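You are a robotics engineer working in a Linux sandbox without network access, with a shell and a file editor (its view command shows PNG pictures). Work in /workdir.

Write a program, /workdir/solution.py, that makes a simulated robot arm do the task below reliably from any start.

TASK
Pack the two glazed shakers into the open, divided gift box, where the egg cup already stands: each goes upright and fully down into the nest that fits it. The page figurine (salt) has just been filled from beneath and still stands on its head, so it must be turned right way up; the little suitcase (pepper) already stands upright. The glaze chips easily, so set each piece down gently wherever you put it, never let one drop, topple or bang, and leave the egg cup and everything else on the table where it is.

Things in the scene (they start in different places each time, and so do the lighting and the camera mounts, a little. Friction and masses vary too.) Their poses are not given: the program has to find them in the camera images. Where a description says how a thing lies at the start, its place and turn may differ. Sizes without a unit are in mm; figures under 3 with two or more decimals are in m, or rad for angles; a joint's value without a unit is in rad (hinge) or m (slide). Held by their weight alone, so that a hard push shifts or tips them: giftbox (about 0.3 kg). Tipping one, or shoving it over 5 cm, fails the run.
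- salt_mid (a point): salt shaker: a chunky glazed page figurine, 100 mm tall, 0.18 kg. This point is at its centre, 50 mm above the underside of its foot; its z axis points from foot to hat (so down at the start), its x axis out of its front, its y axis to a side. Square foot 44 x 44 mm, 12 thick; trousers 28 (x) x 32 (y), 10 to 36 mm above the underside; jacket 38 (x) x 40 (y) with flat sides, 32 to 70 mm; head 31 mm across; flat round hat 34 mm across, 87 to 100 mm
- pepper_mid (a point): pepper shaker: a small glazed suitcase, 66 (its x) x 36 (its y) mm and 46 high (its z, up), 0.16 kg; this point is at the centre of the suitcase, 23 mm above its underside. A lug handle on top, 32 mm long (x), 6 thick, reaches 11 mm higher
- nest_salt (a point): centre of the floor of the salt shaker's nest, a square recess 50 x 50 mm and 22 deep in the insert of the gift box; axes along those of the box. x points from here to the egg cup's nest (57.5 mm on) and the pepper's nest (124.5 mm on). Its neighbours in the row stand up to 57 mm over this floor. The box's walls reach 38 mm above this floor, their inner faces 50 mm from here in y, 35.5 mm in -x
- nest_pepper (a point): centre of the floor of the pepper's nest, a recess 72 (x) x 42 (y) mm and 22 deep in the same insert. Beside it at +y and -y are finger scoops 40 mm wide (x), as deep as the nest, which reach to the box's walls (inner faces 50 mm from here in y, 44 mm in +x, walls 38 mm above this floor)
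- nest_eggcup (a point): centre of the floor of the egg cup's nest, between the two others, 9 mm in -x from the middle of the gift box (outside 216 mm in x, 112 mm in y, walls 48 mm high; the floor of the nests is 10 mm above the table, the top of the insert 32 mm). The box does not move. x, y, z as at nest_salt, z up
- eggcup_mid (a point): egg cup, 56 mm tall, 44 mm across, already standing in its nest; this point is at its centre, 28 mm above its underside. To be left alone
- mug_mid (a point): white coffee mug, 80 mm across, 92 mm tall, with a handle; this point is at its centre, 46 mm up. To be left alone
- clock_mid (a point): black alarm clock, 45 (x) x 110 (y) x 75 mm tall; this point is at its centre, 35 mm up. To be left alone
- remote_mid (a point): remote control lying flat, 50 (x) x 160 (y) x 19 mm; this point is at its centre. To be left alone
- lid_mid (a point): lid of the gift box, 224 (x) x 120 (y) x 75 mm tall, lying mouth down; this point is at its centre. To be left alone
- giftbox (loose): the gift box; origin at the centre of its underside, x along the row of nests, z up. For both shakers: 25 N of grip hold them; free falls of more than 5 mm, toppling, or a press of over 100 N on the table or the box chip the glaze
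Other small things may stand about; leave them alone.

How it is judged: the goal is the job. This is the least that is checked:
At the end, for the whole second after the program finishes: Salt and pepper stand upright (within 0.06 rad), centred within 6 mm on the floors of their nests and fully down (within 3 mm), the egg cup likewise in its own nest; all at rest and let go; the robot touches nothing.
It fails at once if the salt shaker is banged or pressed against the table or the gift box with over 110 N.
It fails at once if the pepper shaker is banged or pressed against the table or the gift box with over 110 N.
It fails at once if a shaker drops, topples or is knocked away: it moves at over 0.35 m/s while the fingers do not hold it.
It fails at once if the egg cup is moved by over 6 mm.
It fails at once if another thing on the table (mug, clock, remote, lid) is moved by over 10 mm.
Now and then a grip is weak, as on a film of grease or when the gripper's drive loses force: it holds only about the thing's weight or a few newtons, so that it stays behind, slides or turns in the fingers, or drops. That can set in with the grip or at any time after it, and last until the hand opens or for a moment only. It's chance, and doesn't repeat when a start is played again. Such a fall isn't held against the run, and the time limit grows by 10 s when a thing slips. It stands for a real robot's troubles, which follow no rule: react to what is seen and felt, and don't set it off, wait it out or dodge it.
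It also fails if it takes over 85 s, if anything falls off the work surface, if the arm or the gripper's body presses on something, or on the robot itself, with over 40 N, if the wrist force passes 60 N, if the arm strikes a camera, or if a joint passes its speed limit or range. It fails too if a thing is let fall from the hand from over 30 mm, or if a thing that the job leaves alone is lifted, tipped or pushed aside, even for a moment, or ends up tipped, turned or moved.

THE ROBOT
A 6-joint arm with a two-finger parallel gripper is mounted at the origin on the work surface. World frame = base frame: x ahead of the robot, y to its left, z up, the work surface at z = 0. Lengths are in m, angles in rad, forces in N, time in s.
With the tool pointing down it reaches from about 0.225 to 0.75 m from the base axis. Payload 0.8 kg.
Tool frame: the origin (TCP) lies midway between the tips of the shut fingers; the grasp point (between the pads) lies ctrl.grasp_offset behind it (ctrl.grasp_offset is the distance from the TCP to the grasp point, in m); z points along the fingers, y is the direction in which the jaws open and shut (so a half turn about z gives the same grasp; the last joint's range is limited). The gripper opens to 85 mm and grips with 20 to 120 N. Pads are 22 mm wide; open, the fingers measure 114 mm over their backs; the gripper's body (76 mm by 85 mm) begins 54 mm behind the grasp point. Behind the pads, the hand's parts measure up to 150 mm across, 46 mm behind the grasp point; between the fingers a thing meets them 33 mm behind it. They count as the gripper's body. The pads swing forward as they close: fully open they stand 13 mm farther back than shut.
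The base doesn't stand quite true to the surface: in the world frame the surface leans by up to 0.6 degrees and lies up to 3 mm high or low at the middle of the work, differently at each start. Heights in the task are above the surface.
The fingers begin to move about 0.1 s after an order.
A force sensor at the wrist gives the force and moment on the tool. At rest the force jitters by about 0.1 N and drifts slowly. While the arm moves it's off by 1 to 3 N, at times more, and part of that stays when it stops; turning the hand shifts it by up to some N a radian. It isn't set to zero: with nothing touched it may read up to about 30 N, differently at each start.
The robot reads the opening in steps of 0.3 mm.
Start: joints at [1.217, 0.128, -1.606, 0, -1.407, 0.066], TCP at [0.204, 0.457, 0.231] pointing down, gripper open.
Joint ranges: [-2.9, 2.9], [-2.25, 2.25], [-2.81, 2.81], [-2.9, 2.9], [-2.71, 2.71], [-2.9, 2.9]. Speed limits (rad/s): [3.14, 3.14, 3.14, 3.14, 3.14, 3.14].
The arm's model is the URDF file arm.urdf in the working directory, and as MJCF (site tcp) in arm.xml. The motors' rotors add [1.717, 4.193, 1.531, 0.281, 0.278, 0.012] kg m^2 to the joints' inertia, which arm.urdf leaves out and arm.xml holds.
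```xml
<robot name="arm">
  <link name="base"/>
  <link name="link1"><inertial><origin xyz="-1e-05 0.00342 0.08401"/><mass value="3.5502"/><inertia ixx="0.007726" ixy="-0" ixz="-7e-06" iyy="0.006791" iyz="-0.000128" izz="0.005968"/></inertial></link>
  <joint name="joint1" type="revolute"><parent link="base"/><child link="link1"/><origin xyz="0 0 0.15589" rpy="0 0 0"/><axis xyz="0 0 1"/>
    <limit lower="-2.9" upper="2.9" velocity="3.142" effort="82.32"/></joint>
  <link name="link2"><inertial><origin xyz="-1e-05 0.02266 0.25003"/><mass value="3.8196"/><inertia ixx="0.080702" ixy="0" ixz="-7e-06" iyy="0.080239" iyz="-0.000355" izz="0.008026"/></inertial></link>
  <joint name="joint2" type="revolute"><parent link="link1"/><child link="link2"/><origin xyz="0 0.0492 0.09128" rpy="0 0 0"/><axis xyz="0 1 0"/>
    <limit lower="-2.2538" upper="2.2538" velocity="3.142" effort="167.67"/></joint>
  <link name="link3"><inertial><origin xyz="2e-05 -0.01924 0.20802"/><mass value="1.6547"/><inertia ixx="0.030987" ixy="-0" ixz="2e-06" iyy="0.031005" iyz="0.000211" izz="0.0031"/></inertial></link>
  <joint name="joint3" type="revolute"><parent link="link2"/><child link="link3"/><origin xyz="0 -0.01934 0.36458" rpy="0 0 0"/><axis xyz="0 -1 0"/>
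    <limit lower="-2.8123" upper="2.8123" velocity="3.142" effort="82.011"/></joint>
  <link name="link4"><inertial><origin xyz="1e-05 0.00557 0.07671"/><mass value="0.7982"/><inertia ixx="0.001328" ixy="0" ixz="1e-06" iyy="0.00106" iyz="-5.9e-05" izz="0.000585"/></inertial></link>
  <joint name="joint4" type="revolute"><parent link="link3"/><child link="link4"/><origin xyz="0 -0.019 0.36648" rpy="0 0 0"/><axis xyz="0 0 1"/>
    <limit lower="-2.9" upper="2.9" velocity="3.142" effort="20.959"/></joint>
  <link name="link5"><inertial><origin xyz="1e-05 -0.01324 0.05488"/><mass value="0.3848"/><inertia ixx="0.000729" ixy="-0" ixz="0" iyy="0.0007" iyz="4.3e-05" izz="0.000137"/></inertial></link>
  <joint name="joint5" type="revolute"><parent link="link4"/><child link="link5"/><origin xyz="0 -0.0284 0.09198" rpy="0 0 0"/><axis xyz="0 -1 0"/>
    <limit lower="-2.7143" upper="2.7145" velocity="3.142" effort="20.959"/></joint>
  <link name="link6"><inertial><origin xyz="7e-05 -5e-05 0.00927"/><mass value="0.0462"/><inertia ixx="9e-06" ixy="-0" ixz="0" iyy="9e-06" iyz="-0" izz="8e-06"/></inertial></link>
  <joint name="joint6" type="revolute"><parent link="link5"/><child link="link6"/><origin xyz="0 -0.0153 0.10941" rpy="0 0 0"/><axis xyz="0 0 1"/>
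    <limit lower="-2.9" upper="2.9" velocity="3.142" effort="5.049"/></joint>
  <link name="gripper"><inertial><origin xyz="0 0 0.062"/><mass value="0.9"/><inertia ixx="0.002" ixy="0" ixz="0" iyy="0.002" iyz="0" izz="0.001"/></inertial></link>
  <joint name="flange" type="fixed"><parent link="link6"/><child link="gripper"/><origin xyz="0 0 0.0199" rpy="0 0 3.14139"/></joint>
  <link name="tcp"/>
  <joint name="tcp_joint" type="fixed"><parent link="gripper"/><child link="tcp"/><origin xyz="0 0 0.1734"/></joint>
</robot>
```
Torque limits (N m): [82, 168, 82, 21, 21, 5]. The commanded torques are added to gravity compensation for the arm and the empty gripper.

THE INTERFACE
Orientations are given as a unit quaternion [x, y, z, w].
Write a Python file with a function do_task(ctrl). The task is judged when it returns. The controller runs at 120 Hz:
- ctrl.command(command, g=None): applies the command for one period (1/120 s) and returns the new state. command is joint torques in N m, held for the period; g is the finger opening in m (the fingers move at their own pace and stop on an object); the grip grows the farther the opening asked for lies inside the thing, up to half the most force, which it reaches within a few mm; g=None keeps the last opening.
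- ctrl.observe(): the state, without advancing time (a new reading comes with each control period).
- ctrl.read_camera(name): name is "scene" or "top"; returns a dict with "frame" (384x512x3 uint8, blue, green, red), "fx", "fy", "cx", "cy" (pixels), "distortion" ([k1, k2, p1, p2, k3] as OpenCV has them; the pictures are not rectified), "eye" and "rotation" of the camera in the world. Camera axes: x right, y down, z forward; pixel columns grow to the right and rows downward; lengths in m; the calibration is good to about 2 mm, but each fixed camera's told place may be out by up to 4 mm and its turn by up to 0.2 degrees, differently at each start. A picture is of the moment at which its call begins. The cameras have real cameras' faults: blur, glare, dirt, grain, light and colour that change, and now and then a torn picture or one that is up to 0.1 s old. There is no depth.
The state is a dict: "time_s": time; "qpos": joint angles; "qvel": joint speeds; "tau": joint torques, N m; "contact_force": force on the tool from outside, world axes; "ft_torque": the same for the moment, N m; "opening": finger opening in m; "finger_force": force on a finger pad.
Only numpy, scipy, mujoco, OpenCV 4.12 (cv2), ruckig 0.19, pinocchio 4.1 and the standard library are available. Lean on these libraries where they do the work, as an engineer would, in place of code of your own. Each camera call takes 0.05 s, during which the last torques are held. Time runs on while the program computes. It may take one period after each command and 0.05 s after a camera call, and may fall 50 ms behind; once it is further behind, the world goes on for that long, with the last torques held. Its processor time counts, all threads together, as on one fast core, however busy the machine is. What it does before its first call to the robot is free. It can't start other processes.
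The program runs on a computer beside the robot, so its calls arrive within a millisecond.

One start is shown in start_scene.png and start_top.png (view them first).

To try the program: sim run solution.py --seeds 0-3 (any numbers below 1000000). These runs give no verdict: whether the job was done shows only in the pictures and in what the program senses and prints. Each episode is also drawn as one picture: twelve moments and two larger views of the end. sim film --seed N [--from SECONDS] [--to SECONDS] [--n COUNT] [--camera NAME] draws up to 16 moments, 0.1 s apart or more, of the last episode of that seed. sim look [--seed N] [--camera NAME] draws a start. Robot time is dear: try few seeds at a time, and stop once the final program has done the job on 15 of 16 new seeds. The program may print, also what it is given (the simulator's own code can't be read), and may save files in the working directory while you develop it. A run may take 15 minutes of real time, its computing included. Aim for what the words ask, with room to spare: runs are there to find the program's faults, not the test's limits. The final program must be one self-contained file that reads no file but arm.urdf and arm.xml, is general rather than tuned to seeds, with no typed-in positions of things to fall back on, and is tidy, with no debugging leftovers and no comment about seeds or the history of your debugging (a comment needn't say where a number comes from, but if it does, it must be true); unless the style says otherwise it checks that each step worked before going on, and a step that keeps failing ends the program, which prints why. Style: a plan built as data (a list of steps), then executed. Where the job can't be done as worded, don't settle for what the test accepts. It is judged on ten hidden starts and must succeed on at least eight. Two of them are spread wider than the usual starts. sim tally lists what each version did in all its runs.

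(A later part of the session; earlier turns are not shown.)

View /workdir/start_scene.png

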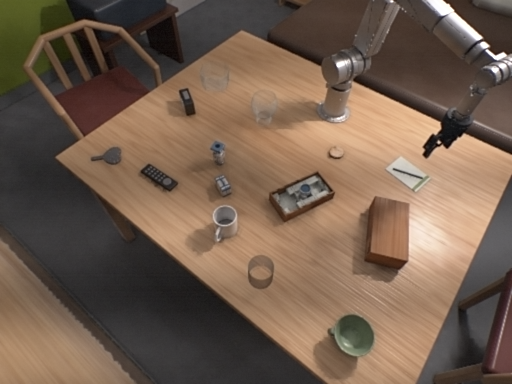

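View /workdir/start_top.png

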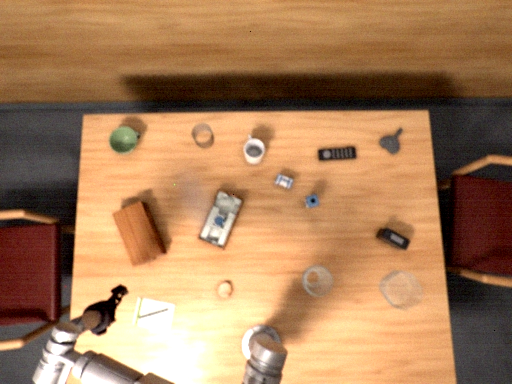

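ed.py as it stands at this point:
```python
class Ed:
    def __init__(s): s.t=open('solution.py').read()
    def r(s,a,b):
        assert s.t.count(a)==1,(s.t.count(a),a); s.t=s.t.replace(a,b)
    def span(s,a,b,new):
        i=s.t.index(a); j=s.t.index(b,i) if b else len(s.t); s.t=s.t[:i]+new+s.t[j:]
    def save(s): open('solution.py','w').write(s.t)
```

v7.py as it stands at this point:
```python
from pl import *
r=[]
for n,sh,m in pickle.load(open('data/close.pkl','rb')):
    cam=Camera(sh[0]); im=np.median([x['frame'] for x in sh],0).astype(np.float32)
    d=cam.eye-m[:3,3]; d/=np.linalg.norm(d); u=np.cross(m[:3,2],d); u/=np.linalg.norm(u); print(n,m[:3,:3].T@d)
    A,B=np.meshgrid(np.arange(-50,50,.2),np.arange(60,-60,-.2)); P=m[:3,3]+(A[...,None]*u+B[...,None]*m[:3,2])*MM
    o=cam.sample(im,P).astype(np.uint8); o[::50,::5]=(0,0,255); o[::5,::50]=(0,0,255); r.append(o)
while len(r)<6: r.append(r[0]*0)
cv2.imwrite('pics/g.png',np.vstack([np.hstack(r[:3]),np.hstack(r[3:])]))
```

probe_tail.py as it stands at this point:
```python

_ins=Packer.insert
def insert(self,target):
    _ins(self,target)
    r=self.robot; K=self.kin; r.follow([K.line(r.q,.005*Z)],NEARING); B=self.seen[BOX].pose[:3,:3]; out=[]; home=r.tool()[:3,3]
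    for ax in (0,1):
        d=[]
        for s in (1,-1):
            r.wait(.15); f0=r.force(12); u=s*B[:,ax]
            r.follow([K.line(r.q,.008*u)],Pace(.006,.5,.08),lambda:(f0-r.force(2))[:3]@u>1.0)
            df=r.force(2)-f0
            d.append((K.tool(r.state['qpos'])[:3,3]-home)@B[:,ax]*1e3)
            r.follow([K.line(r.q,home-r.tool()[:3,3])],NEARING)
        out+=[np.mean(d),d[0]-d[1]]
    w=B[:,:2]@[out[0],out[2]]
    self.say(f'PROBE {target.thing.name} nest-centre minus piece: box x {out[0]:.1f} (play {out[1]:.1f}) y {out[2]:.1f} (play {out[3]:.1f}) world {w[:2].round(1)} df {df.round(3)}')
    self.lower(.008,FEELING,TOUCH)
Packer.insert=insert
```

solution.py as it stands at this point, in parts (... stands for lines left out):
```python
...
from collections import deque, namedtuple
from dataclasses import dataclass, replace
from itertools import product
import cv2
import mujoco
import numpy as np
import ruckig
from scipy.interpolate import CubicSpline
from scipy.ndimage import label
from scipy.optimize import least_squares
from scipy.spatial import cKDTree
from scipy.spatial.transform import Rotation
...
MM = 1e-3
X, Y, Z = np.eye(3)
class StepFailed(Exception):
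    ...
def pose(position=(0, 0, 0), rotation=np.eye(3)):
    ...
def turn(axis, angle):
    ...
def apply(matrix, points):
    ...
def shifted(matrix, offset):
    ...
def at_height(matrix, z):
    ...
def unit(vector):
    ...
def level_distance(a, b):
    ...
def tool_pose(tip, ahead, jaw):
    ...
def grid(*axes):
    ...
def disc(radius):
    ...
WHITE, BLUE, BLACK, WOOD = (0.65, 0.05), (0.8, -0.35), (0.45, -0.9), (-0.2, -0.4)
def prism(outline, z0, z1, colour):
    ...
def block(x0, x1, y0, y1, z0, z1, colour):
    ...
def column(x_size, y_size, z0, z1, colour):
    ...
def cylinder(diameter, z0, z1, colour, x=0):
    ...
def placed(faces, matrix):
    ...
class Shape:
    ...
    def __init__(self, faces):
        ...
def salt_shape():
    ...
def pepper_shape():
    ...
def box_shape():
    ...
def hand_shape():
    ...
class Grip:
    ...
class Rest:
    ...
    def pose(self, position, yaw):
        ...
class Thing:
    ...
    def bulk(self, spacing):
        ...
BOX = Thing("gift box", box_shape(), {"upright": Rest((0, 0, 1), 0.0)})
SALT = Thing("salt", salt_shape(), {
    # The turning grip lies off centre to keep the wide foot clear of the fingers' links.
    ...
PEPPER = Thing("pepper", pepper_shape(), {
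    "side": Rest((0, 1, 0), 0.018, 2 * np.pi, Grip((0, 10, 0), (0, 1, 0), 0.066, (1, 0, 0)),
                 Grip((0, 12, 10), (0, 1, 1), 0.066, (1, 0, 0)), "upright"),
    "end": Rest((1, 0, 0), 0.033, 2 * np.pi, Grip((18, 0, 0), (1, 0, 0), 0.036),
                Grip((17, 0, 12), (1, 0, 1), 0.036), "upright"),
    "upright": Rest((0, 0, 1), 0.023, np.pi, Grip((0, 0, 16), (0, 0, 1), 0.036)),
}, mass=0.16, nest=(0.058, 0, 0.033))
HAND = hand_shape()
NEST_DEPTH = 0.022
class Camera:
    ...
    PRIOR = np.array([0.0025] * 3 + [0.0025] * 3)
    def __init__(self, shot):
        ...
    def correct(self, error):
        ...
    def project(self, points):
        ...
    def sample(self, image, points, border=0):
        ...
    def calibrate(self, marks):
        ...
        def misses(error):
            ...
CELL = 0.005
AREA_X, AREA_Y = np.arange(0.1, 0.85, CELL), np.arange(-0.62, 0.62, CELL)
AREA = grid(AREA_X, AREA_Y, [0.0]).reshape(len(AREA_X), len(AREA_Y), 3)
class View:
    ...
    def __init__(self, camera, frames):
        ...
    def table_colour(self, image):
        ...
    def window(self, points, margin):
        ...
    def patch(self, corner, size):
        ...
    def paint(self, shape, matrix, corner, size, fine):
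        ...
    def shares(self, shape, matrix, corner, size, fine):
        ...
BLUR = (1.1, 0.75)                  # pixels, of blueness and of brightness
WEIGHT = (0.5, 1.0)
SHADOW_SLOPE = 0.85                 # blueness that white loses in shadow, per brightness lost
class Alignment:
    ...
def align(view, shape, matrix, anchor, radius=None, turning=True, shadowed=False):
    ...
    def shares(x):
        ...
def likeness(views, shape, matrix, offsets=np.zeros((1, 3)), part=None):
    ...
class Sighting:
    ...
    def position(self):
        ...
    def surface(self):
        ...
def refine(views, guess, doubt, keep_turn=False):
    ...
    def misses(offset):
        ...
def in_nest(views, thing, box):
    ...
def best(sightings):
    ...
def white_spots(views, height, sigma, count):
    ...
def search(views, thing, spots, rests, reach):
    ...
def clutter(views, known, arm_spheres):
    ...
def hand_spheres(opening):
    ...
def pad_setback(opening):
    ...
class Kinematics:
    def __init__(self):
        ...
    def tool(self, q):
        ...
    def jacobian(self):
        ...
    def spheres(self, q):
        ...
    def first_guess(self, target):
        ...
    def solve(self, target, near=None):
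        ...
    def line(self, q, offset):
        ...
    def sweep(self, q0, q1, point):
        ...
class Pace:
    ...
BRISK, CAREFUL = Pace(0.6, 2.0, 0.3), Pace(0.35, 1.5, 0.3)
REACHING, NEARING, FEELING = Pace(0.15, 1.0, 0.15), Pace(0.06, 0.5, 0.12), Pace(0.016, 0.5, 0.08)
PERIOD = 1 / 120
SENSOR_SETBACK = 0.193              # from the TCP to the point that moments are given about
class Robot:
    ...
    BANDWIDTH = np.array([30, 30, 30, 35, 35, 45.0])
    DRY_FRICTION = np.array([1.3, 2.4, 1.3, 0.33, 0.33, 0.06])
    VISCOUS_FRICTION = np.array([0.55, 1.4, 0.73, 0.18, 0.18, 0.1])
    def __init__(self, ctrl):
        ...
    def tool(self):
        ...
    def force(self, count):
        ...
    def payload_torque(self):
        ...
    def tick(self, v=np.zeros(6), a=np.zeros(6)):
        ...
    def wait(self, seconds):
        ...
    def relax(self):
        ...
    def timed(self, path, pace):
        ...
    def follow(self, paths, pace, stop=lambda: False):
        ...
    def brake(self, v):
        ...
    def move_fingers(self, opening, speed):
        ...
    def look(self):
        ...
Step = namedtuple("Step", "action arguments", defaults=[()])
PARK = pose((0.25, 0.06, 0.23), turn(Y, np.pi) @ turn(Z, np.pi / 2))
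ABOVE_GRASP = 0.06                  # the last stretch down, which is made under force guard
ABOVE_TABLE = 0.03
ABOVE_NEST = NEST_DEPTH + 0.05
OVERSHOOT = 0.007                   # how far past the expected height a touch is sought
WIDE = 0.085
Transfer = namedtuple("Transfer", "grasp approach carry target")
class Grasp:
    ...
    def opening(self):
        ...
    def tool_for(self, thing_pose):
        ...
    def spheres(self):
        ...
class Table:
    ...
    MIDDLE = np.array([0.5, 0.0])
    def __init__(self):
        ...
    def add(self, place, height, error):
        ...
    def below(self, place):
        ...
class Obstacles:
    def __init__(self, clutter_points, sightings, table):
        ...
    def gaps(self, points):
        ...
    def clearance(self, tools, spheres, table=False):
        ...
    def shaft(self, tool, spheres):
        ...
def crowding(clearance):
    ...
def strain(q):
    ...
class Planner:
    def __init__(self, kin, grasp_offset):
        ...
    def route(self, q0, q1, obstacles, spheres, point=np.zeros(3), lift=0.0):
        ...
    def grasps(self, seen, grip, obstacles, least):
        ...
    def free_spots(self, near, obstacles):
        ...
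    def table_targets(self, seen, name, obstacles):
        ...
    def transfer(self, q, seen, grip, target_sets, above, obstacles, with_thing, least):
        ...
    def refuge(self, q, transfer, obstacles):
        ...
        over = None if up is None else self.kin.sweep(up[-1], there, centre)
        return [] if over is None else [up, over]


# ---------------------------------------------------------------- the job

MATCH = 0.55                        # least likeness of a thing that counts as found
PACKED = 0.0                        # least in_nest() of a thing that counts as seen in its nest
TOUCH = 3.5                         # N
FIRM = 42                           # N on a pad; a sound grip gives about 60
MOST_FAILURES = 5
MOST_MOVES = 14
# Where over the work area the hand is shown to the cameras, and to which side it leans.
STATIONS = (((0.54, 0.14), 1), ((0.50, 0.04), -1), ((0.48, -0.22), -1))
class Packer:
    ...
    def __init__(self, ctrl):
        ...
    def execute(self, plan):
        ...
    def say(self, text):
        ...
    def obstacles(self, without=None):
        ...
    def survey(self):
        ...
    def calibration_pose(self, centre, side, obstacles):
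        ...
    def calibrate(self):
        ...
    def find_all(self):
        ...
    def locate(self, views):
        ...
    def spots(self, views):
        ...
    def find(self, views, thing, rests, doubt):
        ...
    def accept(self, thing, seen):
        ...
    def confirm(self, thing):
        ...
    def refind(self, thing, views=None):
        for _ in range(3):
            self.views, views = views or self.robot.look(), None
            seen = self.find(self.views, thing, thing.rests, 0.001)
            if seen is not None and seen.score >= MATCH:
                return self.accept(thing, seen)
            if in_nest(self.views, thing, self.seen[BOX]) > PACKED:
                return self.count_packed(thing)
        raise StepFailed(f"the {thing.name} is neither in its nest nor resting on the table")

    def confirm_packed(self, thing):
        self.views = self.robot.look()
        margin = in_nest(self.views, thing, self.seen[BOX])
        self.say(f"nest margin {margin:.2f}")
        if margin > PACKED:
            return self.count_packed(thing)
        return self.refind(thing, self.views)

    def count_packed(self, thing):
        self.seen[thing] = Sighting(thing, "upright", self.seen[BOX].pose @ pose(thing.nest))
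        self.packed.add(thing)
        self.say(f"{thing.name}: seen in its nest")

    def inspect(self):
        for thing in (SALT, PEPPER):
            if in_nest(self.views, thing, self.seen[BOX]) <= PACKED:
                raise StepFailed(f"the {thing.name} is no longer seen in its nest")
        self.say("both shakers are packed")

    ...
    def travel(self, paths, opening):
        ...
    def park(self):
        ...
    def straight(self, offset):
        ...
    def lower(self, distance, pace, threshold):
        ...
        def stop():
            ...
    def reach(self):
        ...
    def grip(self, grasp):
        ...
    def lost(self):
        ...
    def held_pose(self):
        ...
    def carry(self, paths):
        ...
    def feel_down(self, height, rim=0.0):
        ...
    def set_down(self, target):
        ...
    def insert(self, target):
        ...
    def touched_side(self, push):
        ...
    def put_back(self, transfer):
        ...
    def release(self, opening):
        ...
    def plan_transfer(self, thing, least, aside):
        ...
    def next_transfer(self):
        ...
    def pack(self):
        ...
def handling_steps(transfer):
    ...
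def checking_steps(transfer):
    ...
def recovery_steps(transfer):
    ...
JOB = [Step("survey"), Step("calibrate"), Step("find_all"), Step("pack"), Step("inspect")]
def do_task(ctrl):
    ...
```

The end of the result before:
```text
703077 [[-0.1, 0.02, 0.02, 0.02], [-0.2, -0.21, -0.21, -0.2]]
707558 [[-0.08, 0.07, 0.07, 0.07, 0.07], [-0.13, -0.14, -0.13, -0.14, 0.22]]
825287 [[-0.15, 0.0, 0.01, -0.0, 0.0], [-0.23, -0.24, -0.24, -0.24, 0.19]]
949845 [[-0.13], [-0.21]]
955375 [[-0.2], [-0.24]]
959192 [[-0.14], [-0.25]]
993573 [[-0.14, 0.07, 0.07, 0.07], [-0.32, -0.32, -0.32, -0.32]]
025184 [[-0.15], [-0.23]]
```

```bash
cd /workdir; python - <<'E'
from ed import Ed
e=Ed()
e.r("PACKED = 0.0                        # least in_nest() of a thing that counts as seen in its nest","NESTED = 0.06                       # least rise of in_nest() over that of the empty nest")
e.r("            if in_nest(self.views, thing, self.seen[BOX]) > PACKED:\n","            if self.nested(thing):\n")
e.span("    def confirm_packed","    def count_packed",'''    def nested(self, thing):
        """Whether the latest pictures show the thing in its nest."""
        now, before = (in_nest(views, thing, self.seen[BOX]) for views in (self.views, self.start_views))
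        self.say(f"nest margin {now - before:.2f}")
        return now - before > NESTED

    def confirm_packed(self, thing):
        self.views = self.robot.look()
        return self.count_packed(thing) if self.nested(thing) else self.refind(thing, self.views)

''')
e.r("if in_nest(self.views, thing, self.seen[BOX]) <= PACKED:","if not self.nested(thing):")
e.save()
E
sed -i "s/self.lower(.008,FEELING,TOUCH)/self.lower(.008,FEELING,TOUCH)/; s/^    _ins(self,target)$/    _ins(self,target)\n    if self.weakened: return/; s/home=r.tool()\[:3,3\]/home=r.tool()[:3,3]; self.say(f'shifted {(B.T@(self.held_pose()[:3,3]-target.position)*1e3).round(1)}')/" probe_tail.py
cat solution.py dev_tail.py probe_tail.py > dev.py; sim run dev.py --seeds 3-6 | tee -a all.txt | grep -v "calibrated\|drawn";  cat solution.py dev_tail.py show_tail.py > dev.py; sim run dev.py --seeds 2 | tee -a all.txt| tail -22; python v7.py
```

View /workdir/pics/g.png

```text
seed 3: ran (58.53 s, 2.08 s of it while the program computed)
  peaks (forces smoothed over 0.04 s; joint_speed as a share of its limit): {'wrist_N': 9.39, 'joint_speed': 0.64}
  printed:
      6.2 s  gift box: upright, at [580.6 138.3  -4.8] mm, likeness 0.76
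      6.5 s  salt: head, at [ 693.5 -115.2   47.3] mm, likeness 0.74
      6.9 s  pepper: upright, at [ 575.  -429.6   18.1] mm, likeness 0.71
      6.9 s  moving the pepper: nest at [638.3 143.8  29.7] mm
     10.2 s  grip 35.1 59.4
     14.4 s  touch [ 0.83  0.32  2.37  0.   -0.01 -0.01] at 22.6 weak False
     14.4 s  lever [-71.93417247 -28.21846828   0.        ]
     14.4 s  the pepper met the rim; shifting it [-0.93093365 -0.36518835  0.        ]
     17.0 s  touch [ 0.36  0.41  1.17 -0.02 -0.1  -0.  ] at 1.5 weak False
     17.2 s  shifted [2.8 0.8 6.5]
     21.1 s  PROBE pepper nest-centre minus piece: box x 1.3 (play 5.9) y 2.0 (play 6.6) world [1.1 2.2] df [-0.213  0.604  0.032  0.14   0.015 -0.033]
     24.0 s  nest margin 0.20
     24.0 s  pepper: seen in its nest
     24.1 s  moving the salt: side at [ 625.  -185.    16.6] mm
     27.1 s  grip 39.0 60.0
     30.4 s  touch [ 0.22 -0.41  2.67 -0.2  -0.08  0.02] at 2.1 weak False
     33.0 s  salt: side, at [ 624.8 -184.5   14.8] mm, likeness 0.68
     33.1 s  moving the salt: upright at [ 625.  -185.    47.1] mm
     35.9 s  grip 39.3 60.5
     39.3 s  touch [ 0.32  0.04  0.97 -0.15 -0.04  0.02] at 1.1 weak False
     41.9 s  salt: upright, at [ 623.8 -186.    46.7] mm, likeness 0.63
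     41.9 s  moving the salt: nest at [514.4 131.9  57.4] mm
     45.3 s  grip 36.7 59.5
     50.4 s  touch [-0.11  0.12  0.07  0.   -0.01  0.  ] at -0.4 weak False
     50.6 s  shifted [0.1 0.  4.6]
     54.5 s  PROBE salt nest-centre minus piece: box x 1.9 (play 6.3) y 2.6 (play 6.2) world [1.7 2.7] df [ 0.229  0.834 -0.285  0.173  0.014  0.014]
     57.1 s  nest margin 0.36
     57.1 s  salt: seen in its nest
     57.1 s  nest margin 0.36
     57.1 s  nest margin 0.20
     57.1 s  both shakers are packed
    data/run_221401598.pkl
seed 4: ran (65.43 s, 2.12 s of it while the program computed)
  peaks (forces smoothed over 0.04 s; joint_speed as a share of its limit): {'wrist_N': 10.39, 'joint_speed': 0.64}
  printed:
      5.6 s  gift box: upright, at [500.6 170.    2.6] mm, likeness 0.73
      5.9 s  salt: head, at [ 425.2 -262.5   53.1] mm, likeness 0.76
      6.4 s  pepper: upright, at [ 536.9 -203.3   26.4] mm, likeness 0.68
      6.4 s  moving the pepper: nest at [551.6 142.3  35.3] mm
      8.9 s  grip 35.1 58.9
     10.9 s  the grip on the pepper gave way
     13.8 s  touch [ 0.24 -0.23  0.24  0.   -0.01 -0.  ] at 5.2 weak True
     16.4 s  pepper: upright, at [545.2  -6.4  26.9] mm, likeness 0.63
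     16.4 s  moving the pepper: nest at [551.6 142.3  35.3] mm
     18.8 s  grip 35.1 58.9
     23.2 s  touch [ 0.06  0.05  0.13  0.   -0.01 -0.  ] at 1.8 weak False
     23.4 s  shifted [0.  0.1 6.8]
     27.2 s  PROBE pepper nest-centre minus piece: box x 0.1 (play 6.0) y 1.8 (play 6.1) world [1.  1.5] df [-0.091  0.88  -0.226  0.189 -0.013 -0.021]
     29.9 s  nest margin 0.18
     29.9 s  pepper: seen in its nest
     30.1 s  moving the salt: side at [ 430.  -260.    23.1] mm
     32.9 s  grip 39.3 59.8
     36.6 s  touch [ 0.45 -0.04  3.35  0.17 -0.25 -0.04] at 2.0 weak False
     39.6 s  salt: side, at [ 428.1 -255.7   22.8] mm, likeness 0.69
     39.8 s  moving the salt: upright at [ 430.  -260.    53.7] mm
     42.7 s  grip 39.0 60.4
     45.9 s  touch [ 0.1  -0.33  0.51  0.03 -0.05 -0.01] at 4.2 weak False
     48.9 s  salt: upright, at [ 429.3 -261.7   57. ] mm, likeness 0.73
     49.0 s  moving the salt: nest at [442.2 201.7  62.7] mm
     52.0 s  grip 38.6 59.3
     57.2 s  touch [ 0.15  0.19  1.63  0.03 -0.02 -0.  ] at 4.1 weak False
     57.4 s  shifted [0.1 0.1 9.1]
     61.4 s  PROBE salt nest-centre minus piece: box x -0.8 (play 6.2) y 1.4 (play 7.1) world [-0.   1.6] df [ 0.449  0.63  -0.31   0.189 -0.124  0.028]
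     64.0 s  nest margin 0.36
     64.0 s  salt: seen in its nest
     64.0 s  nest margin 0.36
     64.0 s  nest margin 0.17
     64.0 s  both shakers are packed
    data/run_221425182.pkl
seed 5: ran (59.46 s, 2.07 s of it while the program computed)
  peaks (forces smoothed over 0.04 s; joint_speed as a share of its limit): {'wrist_N': 10.47, 'joint_speed': 0.59}
  printed:
      6.2 s  gift box: upright, at [563.7 203.8  -3.8] mm, likeness 0.79
      6.6 s  salt: head, at [ 662.9 -136.1   44.5] mm, likeness 0.84
      7.1 s  pepper: upright, at [ 379.1 -322.2   20.2] mm, likeness 0.74
      7.2 s  moving the pepper: nest at [619.8 189.   29.5] mm
      9.7 s  grip 35.1 58.8
     15.0 s  touch [ 0.27  0.44  1.08  0.08 -0.08 -0.  ] at 5.7 weak False
     15.2 s  shifted [ 0.   0.1 10.7]
     20.9 s  PROBE pepper nest-centre minus piece: box x 0.6 (play 7.3) y -0.8 (play 14.3) world [ 0.4 -0.9] df [ 0.187  0.307 -0.124  0.09  -0.032 -0.009]
     23.8 s  nest margin 0.19
     23.8 s  pepper: seen in its nest
     23.9 s  moving the salt: side at [ 580.  -140.    16.7] mm
     27.4 s  grip 39.0 59.9
     31.0 s  touch [ 0.15 -0.25  2.69 -0.18 -0.09  0.02] at 3.1 weak False
     33.6 s  salt: side, at [ 581.8 -136.4   14.4] mm, likeness 0.77
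     33.7 s  moving the salt: upright at [ 580.  -140.    47.5] mm
     36.5 s  grip 39.3 60.7
     39.9 s  touch [ 0.02  0.2   0.37 -0.09 -0.03  0.01] at 0.6 weak False
     42.3 s  salt: upright, at [ 579.5 -137.7   48.2] mm, likeness 0.77
     42.4 s  moving the salt: nest at [499.4 220.7  57.4] mm
     45.0 s  grip 38.6 59.5
     48.5 s  touch [ 0.27  0.09  2.58  0.07 -0.03 -0.01] at 26.2 weak False
     48.5 s  lever [-15.61173925  17.36756317   0.        ]
     48.5 s  the salt met the rim; shifting it [-0.6685135  0.7437     0.       ]
     51.1 s  touch [ 0.23 -0.02  0.51  0.04 -0.04  0.  ] at 4.7 weak False
     51.3 s  shifted [ 2.5 -1.4  9.7]
     55.3 s  PROBE salt nest-centre minus piece: box x 1.2 (play 6.1) y -1.0 (play 7.2) world [ 0.9 -1.3] df [ 0.225  0.582  0.1    0.156 -0.082  0.014]
     58.0 s  nest margin 0.56
     58.0 s  salt: seen in its nest
     58.0 s  nest margin 0.56
     58.1 s  nest margin 0.19
     58.1 s  both shakers are packed
    data/run_221404247.pkl
seed 6: ran (55.54 s, 1.97 s of it while the program computed)
  peaks (forces smoothed over 0.04 s; joint_speed as a share of its limit): {'wrist_N': 10.23, 'joint_speed': 0.61}
  printed:
      6.3 s  gift box: upright, at [483.7 248.    2.1] mm, likeness 0.75
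      6.6 s  salt: head, at [545.8 -30.7  51.8] mm, likeness 0.84
      7.0 s  pepper: upright, at [ 426.4 -344.    24.8] mm, likeness 0.70
      7.1 s  moving the pepper: nest at [541.1 240.   34.7] mm
      9.5 s  grip 35.1 58.8
     15.5 s  touch [-0.02  0.24  1.59  0.06  0.02  0.  ] at 1.0 weak False
     15.8 s  shifted [0.1 0.  6. ]
     19.7 s  PROBE pepper nest-centre minus piece: box x -0.7 (play 6.6) y 2.4 (play 6.4) world [-0.3  2.4] df [-0.476  0.584  0.01   0.159  0.014 -0.023]
     22.5 s  nest margin 0.20
     22.5 s  pepper: seen in its nest
     22.6 s  moving the salt: side at [550. -35.  22.] mm
     25.4 s  grip 37.0 59.6
     28.5 s  touch [ 0.26  0.02  1.69 -0.18  0.12  0.02] at 2.9 weak False
     31.0 s  salt: side, at [548.8 -32.7  20.6] mm, likeness 0.70
     31.1 s  moving the salt: upright at [550.  -35.   52.7] mm
     33.8 s  grip 37.4 60.0
     37.1 s  touch [ 0.07 -0.16  1.06 -0.08  0.05  0.01] at 0.6 weak False
     39.6 s  salt: upright, at [551.8 -32.2  53. ] mm, likeness 0.72
     39.7 s  moving the salt: nest at [417.8 257.3  62.8] mm
     42.6 s  grip 38.6 59.4
     47.4 s  touch [ 0.04  0.14  0.11  0.02 -0.02  0.  ] at 2.3 weak False
     47.7 s  shifted [0.1 0.  7.3]
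     51.4 s  PROBE salt nest-centre minus piece: box x -0.9 (play 6.2) y 2.1 (play 6.1) world [-0.6  2.2] df [ 0.016  0.474 -0.383  0.163  0.01  -0.021]
     54.1 s  nest margin 0.49
     54.1 s  salt: seen in its nest
     54.1 s  nest margin 0.49
     54.1 s  nest margin 0.21
     54.1 s  both shakers are packed
    data/run_221397727.pkl
4 run
     14.2 s  touch [ 0.06 -0.02  0.55  0.   -0.03  0.  ] at 2.4 weak False
     16.5 s  nest margin 0.18
     16.5 s  pepper: seen in its nest
     16.6 s  moving the salt: side at [565.  -65.   19.3] mm
     19.5 s  grip 39.6 59.0
     22.7 s  touch [ 0.31  0.04  3.29 -0.26  0.    0.03] at 1.0 weak False
     25.1 s  salt: side, at [565.3 -64.3  15.1] mm, likeness 0.66
     25.2 s  moving the salt: upright at [565.  -65.   49.3] mm
     27.9 s  grip 39.3 60.7
     31.4 s  touch [ 0.55 -0.32  0.66 -0.1  -0.03  0.03] at -0.1 weak False
     33.8 s  salt: upright, at [564.5 -62.6  49. ] mm, likeness 0.72
     33.8 s  moving the salt: nest at [425.  200.1  59.8] mm
     36.4 s  grip 38.6 59.4
     50.7 s  touch [ 0.32 -0.2   0.45  0.03 -0.03  0.  ] at 1.4 weak False
     52.8 s  nest margin 0.42
     52.8 s  salt: seen in its nest
     52.8 s  nest margin 0.42
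     52.8 s  nest margin 0.18
     52.8 s  both shakers are packed
    data/run_221560250.pkl
seed 2 drawn, picture: /workdir/pics/film_28_2.png
1 run
salt [ 0.996  0.051 -0.075]
salt [ 0.657  0.75  -0.075]
salt [ 0.731 -0.679 -0.075]
```

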